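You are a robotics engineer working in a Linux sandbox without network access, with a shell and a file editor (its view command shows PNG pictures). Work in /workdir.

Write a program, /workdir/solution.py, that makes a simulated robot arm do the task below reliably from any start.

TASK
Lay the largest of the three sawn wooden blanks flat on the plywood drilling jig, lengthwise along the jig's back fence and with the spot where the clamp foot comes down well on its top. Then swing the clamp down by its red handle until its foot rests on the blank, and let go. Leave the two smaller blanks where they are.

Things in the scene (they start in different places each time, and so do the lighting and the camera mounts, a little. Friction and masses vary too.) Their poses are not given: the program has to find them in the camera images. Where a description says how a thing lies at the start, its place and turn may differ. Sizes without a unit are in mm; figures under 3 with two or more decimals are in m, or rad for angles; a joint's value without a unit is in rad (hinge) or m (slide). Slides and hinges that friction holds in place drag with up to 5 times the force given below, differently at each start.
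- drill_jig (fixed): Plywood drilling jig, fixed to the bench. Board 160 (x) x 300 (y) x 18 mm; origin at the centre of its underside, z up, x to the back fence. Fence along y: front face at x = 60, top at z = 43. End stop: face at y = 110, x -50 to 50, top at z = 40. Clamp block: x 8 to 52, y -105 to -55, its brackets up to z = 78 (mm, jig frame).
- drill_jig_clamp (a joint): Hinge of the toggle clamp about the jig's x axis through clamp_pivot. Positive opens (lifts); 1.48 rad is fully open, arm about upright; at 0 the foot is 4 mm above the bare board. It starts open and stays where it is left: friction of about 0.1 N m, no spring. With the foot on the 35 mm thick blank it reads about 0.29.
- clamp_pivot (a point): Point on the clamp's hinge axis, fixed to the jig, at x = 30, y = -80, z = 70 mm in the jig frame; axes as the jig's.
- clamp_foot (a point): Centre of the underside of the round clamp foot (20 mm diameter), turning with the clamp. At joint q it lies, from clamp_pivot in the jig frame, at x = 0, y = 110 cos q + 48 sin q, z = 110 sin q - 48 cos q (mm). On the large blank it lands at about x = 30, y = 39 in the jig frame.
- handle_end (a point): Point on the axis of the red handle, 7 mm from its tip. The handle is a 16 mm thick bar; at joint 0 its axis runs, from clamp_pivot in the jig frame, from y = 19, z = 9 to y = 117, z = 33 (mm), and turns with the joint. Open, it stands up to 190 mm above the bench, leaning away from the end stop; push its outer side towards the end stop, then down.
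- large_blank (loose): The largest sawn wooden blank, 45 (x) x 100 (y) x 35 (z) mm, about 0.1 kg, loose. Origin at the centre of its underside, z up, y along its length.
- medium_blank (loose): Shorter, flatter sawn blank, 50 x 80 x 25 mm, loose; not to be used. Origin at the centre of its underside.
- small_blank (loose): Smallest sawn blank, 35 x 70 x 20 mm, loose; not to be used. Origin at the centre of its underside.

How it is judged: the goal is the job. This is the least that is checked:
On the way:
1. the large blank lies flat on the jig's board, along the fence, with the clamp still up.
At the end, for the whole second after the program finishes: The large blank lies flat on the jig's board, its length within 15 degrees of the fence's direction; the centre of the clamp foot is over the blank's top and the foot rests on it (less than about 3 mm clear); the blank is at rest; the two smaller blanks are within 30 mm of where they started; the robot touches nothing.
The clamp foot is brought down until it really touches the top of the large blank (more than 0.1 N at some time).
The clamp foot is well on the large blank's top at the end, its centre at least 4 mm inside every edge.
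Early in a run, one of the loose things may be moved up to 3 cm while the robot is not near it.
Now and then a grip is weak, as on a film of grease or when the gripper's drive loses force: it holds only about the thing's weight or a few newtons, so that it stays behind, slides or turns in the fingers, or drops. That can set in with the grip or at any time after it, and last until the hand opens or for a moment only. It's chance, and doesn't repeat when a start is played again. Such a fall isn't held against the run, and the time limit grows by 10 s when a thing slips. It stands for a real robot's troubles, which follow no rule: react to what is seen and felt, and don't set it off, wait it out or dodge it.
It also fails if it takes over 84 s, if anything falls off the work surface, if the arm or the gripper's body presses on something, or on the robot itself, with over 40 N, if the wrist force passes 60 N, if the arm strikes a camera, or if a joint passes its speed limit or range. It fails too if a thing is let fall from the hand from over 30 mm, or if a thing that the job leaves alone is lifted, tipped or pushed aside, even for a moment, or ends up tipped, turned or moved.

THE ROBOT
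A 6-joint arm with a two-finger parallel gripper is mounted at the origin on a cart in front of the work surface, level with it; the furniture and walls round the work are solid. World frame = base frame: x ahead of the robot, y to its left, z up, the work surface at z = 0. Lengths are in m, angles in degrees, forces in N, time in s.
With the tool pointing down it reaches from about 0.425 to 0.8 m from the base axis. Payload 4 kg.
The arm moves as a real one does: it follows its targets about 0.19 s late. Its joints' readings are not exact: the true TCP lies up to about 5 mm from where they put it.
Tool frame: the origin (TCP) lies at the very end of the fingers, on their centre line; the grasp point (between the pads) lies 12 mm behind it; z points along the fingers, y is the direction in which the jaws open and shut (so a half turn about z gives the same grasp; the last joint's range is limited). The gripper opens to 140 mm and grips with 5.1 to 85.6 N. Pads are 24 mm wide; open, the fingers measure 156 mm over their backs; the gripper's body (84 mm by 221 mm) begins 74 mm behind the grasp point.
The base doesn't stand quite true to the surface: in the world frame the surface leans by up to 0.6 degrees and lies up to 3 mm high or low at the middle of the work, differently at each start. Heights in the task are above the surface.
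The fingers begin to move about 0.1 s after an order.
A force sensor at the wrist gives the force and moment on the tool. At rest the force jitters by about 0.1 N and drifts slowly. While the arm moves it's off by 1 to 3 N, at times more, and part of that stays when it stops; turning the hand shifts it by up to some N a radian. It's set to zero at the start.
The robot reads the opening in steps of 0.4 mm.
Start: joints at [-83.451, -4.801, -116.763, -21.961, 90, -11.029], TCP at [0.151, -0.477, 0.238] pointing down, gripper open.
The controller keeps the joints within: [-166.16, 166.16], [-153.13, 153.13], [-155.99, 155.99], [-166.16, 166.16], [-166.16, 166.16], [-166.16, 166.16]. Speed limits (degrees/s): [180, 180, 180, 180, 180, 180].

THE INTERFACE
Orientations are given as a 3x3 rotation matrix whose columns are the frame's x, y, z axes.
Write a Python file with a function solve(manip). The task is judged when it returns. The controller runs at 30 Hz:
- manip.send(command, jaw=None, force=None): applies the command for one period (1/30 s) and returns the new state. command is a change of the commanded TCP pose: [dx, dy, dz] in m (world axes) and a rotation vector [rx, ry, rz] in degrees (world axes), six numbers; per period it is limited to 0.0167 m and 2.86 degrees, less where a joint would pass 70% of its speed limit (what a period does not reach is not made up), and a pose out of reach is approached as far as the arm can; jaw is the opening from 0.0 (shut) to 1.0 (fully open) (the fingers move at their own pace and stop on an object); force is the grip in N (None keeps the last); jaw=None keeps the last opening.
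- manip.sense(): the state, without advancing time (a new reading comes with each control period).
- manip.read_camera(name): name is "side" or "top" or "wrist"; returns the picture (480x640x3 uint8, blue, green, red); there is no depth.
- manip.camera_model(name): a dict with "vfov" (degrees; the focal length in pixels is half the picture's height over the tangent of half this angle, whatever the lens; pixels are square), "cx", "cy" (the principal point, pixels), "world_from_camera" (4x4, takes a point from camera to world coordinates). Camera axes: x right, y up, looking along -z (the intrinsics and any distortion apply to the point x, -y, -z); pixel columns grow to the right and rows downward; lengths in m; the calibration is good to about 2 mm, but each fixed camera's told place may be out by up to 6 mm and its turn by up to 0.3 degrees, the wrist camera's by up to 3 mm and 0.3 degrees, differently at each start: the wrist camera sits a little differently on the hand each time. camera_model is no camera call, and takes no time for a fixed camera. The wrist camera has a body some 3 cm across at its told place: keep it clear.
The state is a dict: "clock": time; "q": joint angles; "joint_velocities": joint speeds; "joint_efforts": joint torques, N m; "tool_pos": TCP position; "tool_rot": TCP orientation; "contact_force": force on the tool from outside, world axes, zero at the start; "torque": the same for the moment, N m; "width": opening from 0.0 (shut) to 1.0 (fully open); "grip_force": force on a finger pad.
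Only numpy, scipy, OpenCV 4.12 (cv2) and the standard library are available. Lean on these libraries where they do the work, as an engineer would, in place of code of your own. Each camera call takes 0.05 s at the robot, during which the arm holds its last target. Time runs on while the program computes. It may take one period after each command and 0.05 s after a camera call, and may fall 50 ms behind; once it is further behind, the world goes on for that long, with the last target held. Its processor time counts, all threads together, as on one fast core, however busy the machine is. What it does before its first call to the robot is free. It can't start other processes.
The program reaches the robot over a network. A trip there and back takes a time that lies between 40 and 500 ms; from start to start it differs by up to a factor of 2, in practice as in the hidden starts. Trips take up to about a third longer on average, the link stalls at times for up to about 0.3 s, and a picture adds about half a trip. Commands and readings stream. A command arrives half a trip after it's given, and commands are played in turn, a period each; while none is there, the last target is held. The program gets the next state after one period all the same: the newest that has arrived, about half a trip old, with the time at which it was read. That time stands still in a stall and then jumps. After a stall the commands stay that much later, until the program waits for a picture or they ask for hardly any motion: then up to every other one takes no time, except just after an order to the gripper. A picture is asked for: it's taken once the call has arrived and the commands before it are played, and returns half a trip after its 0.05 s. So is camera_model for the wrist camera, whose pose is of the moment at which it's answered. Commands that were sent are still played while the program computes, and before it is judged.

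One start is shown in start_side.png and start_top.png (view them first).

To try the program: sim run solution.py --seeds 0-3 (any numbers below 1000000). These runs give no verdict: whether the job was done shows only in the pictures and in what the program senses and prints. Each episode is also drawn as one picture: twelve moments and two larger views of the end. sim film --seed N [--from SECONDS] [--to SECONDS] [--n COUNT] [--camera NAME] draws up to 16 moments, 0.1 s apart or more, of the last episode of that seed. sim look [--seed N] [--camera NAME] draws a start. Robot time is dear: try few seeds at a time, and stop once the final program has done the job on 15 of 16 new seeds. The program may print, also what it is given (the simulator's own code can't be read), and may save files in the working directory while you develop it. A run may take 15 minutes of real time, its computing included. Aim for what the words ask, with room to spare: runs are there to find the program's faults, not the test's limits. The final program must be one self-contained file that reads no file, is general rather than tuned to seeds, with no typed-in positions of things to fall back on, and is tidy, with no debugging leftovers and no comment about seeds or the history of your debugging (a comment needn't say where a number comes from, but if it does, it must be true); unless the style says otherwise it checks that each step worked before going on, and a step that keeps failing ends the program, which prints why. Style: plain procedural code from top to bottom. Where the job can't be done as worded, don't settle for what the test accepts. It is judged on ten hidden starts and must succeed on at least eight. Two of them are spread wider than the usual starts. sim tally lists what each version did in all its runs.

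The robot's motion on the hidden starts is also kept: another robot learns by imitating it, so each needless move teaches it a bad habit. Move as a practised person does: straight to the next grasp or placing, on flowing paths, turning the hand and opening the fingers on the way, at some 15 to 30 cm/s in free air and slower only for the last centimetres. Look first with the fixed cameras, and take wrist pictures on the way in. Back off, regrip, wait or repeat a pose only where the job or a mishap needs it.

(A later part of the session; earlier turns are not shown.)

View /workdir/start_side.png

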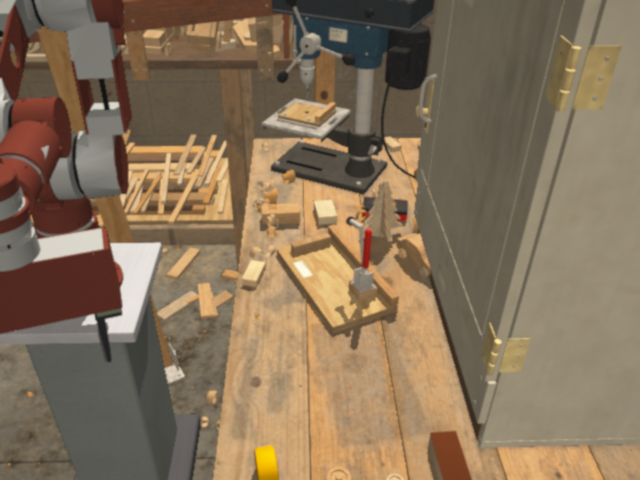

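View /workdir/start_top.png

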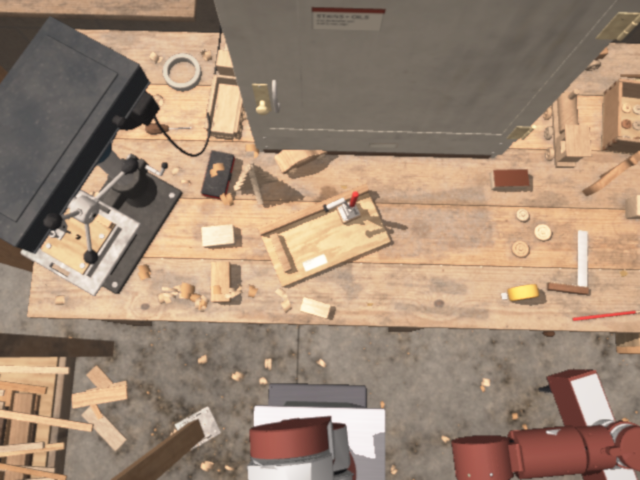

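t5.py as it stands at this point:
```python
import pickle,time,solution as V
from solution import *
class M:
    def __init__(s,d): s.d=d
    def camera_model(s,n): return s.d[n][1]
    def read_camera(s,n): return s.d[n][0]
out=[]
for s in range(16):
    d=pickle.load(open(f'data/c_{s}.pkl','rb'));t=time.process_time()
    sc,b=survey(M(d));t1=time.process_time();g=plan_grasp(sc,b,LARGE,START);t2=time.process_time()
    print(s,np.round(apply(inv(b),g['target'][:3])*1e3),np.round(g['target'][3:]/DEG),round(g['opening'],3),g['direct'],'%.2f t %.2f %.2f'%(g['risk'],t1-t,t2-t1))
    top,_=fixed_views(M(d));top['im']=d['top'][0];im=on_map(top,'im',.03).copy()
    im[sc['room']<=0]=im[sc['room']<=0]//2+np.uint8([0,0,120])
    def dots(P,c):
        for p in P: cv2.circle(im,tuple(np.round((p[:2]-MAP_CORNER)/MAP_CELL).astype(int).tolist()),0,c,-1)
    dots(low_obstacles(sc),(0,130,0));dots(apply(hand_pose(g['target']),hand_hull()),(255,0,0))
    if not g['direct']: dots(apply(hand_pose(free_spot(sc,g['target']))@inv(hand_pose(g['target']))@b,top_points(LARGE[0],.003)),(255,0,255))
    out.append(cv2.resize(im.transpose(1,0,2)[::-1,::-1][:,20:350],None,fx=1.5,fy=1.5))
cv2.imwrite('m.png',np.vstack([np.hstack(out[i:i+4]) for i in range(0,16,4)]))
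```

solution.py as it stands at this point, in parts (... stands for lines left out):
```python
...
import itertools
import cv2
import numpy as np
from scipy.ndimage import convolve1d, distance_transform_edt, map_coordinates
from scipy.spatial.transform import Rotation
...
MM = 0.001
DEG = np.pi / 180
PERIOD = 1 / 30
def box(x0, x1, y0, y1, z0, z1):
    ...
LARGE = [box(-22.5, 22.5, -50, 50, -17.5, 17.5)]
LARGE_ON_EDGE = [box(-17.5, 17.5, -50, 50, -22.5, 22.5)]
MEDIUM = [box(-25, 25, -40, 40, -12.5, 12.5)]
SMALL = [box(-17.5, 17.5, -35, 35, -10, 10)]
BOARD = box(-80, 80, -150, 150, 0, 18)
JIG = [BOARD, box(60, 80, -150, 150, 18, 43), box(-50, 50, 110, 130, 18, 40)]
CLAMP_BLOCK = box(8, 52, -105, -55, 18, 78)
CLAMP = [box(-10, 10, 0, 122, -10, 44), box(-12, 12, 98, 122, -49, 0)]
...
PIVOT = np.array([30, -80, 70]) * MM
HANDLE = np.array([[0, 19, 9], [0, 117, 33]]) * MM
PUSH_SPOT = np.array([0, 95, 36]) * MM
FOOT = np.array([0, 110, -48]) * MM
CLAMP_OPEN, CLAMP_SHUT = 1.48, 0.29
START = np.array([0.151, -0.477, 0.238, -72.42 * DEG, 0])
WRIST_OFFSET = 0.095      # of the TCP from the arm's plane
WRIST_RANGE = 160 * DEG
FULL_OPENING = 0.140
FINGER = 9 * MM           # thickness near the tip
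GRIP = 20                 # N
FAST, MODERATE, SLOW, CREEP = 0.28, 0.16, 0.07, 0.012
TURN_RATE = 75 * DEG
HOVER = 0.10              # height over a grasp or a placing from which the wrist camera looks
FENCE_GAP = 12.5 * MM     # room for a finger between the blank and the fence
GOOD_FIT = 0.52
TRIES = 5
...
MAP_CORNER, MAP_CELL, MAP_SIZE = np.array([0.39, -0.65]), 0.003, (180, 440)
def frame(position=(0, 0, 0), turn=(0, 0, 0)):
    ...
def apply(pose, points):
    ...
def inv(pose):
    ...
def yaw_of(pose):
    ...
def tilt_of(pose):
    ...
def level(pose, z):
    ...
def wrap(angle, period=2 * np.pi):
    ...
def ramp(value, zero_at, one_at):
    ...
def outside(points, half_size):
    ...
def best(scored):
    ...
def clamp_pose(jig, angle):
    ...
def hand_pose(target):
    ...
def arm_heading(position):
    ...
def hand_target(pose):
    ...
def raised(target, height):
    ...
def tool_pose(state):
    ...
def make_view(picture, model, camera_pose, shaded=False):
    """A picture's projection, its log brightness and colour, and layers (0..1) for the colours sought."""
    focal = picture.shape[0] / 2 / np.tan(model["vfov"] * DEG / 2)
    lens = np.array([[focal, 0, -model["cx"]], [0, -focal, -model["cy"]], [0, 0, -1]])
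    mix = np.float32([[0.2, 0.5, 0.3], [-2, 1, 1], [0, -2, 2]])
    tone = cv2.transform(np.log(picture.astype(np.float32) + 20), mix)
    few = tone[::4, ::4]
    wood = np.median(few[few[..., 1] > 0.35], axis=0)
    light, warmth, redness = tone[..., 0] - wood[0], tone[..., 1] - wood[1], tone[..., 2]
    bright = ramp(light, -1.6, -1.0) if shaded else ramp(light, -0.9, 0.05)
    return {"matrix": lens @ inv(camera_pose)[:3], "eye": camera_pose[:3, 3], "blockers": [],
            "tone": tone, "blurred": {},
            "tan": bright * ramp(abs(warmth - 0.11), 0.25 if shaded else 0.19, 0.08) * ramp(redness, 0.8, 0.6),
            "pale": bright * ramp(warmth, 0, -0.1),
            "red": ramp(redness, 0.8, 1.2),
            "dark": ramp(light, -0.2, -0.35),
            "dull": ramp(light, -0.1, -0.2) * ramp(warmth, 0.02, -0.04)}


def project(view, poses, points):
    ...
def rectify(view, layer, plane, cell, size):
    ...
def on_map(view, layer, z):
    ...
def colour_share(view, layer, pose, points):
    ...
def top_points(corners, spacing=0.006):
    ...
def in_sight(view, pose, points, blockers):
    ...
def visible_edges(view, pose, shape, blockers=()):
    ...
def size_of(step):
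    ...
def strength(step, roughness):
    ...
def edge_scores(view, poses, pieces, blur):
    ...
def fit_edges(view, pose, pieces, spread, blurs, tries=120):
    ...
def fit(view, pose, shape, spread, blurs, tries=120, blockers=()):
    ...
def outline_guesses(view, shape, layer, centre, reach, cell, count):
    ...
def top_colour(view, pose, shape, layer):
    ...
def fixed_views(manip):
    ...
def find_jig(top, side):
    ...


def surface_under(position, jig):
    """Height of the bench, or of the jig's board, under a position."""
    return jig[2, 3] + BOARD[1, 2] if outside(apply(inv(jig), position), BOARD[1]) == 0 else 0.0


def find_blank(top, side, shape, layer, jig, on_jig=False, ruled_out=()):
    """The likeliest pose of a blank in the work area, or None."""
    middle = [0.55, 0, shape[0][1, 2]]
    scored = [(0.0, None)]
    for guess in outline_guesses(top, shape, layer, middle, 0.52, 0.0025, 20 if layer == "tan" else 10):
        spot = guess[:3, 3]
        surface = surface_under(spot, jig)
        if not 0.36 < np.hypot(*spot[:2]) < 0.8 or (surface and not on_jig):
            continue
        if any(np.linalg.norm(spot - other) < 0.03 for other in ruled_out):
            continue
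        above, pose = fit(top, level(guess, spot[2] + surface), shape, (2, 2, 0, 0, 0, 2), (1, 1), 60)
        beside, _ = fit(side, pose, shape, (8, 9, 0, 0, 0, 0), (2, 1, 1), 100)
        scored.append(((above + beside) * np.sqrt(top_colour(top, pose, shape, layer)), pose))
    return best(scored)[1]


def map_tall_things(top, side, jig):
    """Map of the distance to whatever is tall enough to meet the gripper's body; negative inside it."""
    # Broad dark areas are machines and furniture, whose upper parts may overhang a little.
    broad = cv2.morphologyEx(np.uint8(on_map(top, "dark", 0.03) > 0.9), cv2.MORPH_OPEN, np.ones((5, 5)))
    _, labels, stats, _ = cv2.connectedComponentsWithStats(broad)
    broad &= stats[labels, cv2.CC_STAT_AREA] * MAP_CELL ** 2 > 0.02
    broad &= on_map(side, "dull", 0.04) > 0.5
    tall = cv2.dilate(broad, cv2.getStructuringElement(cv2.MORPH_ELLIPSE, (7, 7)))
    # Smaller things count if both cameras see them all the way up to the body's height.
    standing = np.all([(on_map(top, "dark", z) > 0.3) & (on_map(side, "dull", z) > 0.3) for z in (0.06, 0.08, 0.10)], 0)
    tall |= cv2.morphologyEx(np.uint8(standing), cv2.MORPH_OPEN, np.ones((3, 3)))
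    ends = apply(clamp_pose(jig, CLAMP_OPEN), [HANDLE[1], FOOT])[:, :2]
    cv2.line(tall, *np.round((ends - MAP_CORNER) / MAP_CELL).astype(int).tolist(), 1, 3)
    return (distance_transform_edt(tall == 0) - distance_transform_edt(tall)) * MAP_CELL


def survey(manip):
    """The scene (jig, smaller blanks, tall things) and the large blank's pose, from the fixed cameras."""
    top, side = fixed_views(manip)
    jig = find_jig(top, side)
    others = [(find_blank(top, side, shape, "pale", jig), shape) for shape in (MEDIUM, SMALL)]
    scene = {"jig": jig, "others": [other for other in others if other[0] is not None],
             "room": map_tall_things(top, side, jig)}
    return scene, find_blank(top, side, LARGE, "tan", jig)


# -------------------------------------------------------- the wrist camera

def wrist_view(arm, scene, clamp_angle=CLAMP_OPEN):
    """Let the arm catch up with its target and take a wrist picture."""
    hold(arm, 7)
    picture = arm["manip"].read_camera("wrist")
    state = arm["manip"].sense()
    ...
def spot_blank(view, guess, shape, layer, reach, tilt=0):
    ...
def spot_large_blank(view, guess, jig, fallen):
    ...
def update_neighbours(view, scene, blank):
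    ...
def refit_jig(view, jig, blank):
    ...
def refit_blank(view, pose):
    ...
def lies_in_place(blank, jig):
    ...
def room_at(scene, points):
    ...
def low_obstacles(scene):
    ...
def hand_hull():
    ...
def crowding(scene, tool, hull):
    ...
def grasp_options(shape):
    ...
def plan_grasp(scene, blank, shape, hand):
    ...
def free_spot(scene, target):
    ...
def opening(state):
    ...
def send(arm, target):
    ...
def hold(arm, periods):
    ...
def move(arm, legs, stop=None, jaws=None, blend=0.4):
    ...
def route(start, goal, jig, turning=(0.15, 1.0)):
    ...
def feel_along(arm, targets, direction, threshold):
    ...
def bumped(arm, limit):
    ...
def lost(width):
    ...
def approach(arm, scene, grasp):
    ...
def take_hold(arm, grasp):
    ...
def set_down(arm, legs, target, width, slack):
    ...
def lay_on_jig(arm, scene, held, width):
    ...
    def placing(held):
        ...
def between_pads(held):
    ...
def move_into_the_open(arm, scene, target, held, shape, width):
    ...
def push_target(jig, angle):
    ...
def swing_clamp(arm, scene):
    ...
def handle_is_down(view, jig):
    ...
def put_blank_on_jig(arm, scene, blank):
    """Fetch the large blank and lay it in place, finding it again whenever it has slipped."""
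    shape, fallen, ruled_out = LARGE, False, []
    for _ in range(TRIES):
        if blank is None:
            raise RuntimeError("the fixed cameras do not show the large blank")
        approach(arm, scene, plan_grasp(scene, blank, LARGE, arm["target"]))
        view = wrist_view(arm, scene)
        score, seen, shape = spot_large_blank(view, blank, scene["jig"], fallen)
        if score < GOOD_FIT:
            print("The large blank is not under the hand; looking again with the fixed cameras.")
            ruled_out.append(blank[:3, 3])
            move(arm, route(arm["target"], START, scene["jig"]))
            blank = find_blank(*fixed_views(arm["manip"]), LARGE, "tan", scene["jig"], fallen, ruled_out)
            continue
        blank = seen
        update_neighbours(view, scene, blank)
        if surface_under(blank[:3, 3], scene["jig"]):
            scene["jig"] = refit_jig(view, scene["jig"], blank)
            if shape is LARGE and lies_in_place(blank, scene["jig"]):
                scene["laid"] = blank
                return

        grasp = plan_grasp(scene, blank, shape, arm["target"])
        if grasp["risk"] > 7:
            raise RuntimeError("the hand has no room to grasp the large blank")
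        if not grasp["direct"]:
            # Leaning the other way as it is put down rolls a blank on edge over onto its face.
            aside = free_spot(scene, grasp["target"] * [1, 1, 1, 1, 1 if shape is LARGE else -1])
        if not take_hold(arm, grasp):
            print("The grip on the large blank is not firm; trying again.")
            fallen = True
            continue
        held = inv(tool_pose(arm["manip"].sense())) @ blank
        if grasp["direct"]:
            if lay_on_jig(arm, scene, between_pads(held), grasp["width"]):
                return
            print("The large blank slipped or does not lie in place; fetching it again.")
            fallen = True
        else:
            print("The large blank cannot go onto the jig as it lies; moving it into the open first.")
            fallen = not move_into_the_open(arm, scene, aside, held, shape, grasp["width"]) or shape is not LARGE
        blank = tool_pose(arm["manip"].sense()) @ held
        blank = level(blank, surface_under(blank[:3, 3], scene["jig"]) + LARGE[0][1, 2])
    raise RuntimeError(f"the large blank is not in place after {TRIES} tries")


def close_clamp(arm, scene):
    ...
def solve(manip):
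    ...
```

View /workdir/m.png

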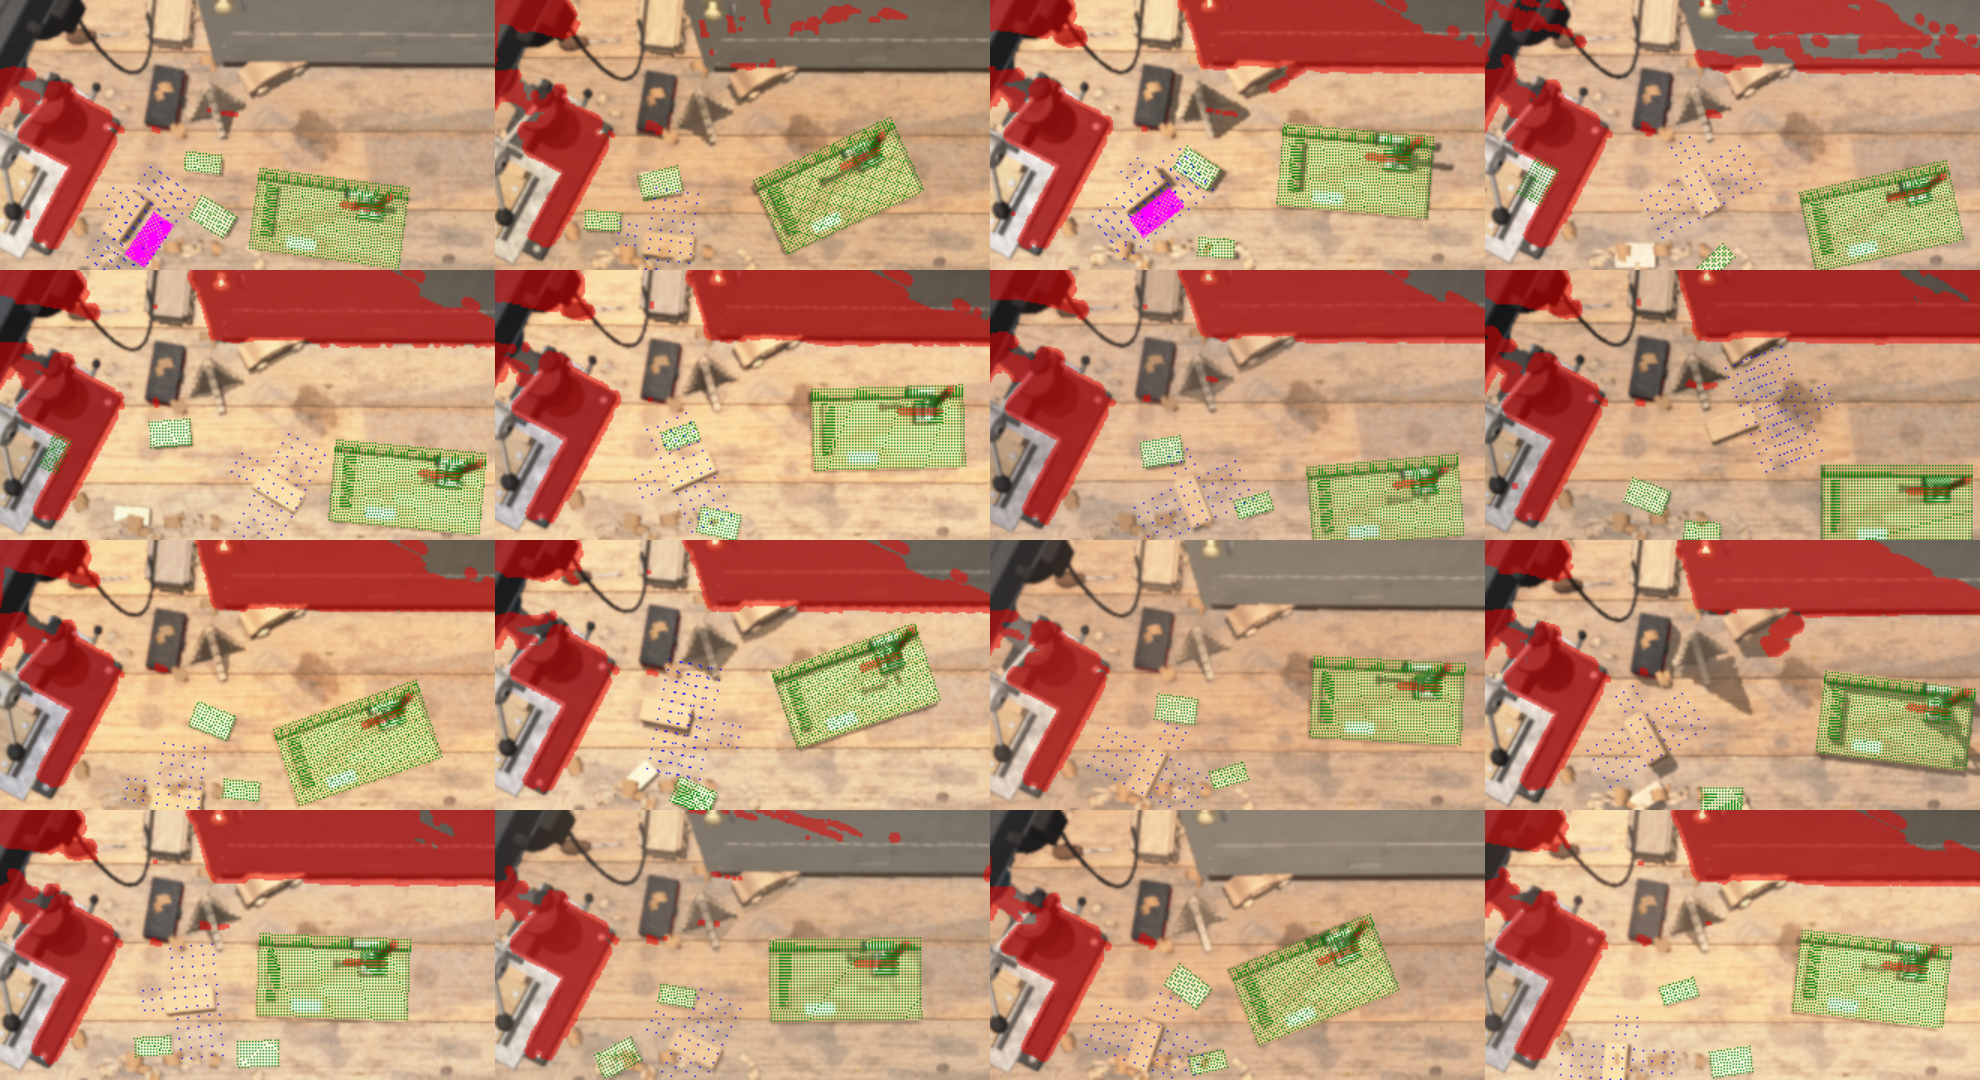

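```bash
cd /workdir; python3 - <<'E'
s=open('solution.py').read()
def rep(a,b):
    global s
    assert s.count(a)==1,a
    s=s.replace(a,b)
rep('''    few = tone[::4, ::4]
    wood = np.median(few[few[..., 1] > 0.35], axis=0)
''','''    view = {"matrix": lens @ inv(camera_pose)[:3], "eye": camera_pose[:3, 3], "blockers": [], "tone": tone, "blurred": {}}
    bench = (tone if close_up else on_map(view, "tone", 0)[60:-60, :120])[::4, ::4]
    wood = np.median(bench[bench[..., 1] > 0.35], axis=0)
''')
rep('''    return {"matrix": lens @ inv(camera_pose)[:3], "eye": camera_pose[:3, 3], "blockers": [],
            "tone": tone, "blurred": {},
''','''    return {**view,
''')
s=s.replace('shaded','close_up')
rep('''for the colours sought."""''','''for the colours sought.

    Colours are taken relative to the bench's wood. In a close-up much of it lies in the hand's shadow."""''')
rep('''bright * ramp(warmth, 0, -0.1),''','''bright * ramp(warmth, 0, -0.1),''')
rep('''ramp(light, -0.1, -0.2) * ramp(warmth, 0.02, -0.04)}''','''ramp(light, -0.05, -0.2) * ramp(warmth, 0, -0.1)}''')
rep('''            "dark": ramp(light, -0.2, -0.35),
''','''            "grey": ramp(light, -0.2, -0.35) * ramp(warmth, -0.1, -0.3),
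''')
a=s.index('    # Broad dark areas');b=s.index('    ends = apply(clamp_pose(jig, CLAMP_OPEN), [HANDLE')
s=s[:a]+'''    # Broad grey areas are machines and furniture, whose upper parts may overhang a little.
    grey = cv2.morphologyEx(np.uint8(on_map(top, "grey", 0.03) > 0.6), cv2.MORPH_OPEN, np.ones((5, 5)))
    _, labels, stats, _ = cv2.connectedComponentsWithStats(grey)
    grey &= stats[labels, cv2.CC_STAT_AREA] * MAP_CELL ** 2 > 0.012
    tall = cv2.dilate(grey, cv2.getStructuringElement(cv2.MORPH_ELLIPSE, (7, 7)))
    # A smaller thing counts where both cameras see it, in the same colour, at the body's height.
    alike = abs(cv2.blur(on_map(top, "tone", 0.09) - on_map(side, "tone", 0.09), (3, 3))[..., 0]) < 0.6
    standing = np.all([cv2.blur(on_map(view, "dull", z), (5, 5)) > 0.4 for view in (top, side) for z in (0.05, 0.07, 0.09)], 0)
    tall |= cv2.morphologyEx(np.uint8(standing & alike & (on_map(top, "grey", 0.09) < 0.9)), cv2.MORPH_OPEN, np.ones((5, 5)))
'''+s[b:]
rep('''def find_blank(top, side, shape, layer, jig, on_jig=False, ruled_out=()):''','''def find_blank(top, side, shape, layer, scene, on_jig=False, ruled_out=()):''')
rep('''0.0025, 20 if layer == "tan" else 10):''','''0.0025, 24):''')
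rep('''surface_under(spot, jig)
        if not 0.36 < np.hypot(*spot[:2]) < 0.8 or (surface and not on_jig):''','''surface_under(spot, scene["jig"])
        if not 0.36 < np.hypot(*spot[:2]) < 0.8 or room_at(scene, spot[None]) < 0 or (surface and not on_jig):''')
a=s.index('    others = [(find_blank');b=s.index('# -------------------------------------------------------- the wrist')
s=s[:a]+'''    scene = {"jig": jig, "others": [], "room": map_tall_things(top, side, jig)}
    for shape in (MEDIUM, SMALL):
        pose = find_blank(top, side, shape, "pale", scene, ruled_out=[other[:3, 3] for other, _ in scene["others"]])
        if pose is not None:
            scene["others"].append((pose, shape))
    return scene, find_blank(top, side, LARGE, "tan", scene)


'''+s[b:]
rep('LARGE, "tan", scene["jig"], fallen','LARGE, "tan", scene, fallen')
rep('"pale": bright * ramp(warmth, 0, -0.1),','"pale": bright * ramp(warmth, 0, -0.1) * ramp(warmth, -0.42, -0.3),')
open('solution.py','w').write(s)
E
OMP_NUM_THREADS=1 python3 t5.py
```

View /workdir/m.png

```text
0 [ 0.  0. -3.] [ 55. -15.] 0.12 False 0.00 t 2.32 0.03
1 [ 0.  0. -6.] [83. -0.] 0.065 True 0.00 t 2.36 0.04
2 [  0. -24.  -4.] [-52.  15.] 0.065 True 0.28 t 2.51 0.03
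3 [-0. -0. -6.] [29. -0.] 0.065 True 0.00 t 2.35 0.03
4 [ 0.  0. -6.] [61. -0.] 0.065 True 0.00 t 2.36 0.03
5 [ -0. -24.  -6.] [-66.  -0.] 0.065 True 0.00 t 2.31 0.03
6 [-0.  0. -6.] [25. -0.] 0.065 True 0.00 t 2.46 0.03
7 [  0. -12.  -3.] [-69.  30.] 0.065 True 0.01 t 2.33 0.04
8 [ 0.  0. -6.] [83. -0.] 0.065 True 0.00 t 2.20 0.03
9 [ 0.  0. -6.] [169.  -0.] 0.12 False 0.01 t 2.30 0.03
Traceback (most recent call last):
  File "/workdir/t5.py", line 17, in <module>
    if not g['direct']: dots(apply(hand_pose(free_spot(sc,g['target']))@inv(hand_pose(g['target']))@b,top_points(LARGE[0],.003)),(255,0,255))
                                             ~~~~~~~~~^^^^^^^^^^^^^^^^
  File "/workdir/solution.py", line 535, in free_spot
    raise RuntimeError("there is no free place on the bench to change the grip on the blank")
RuntimeError: there is no free place on the bench to change the grip on the blank
```

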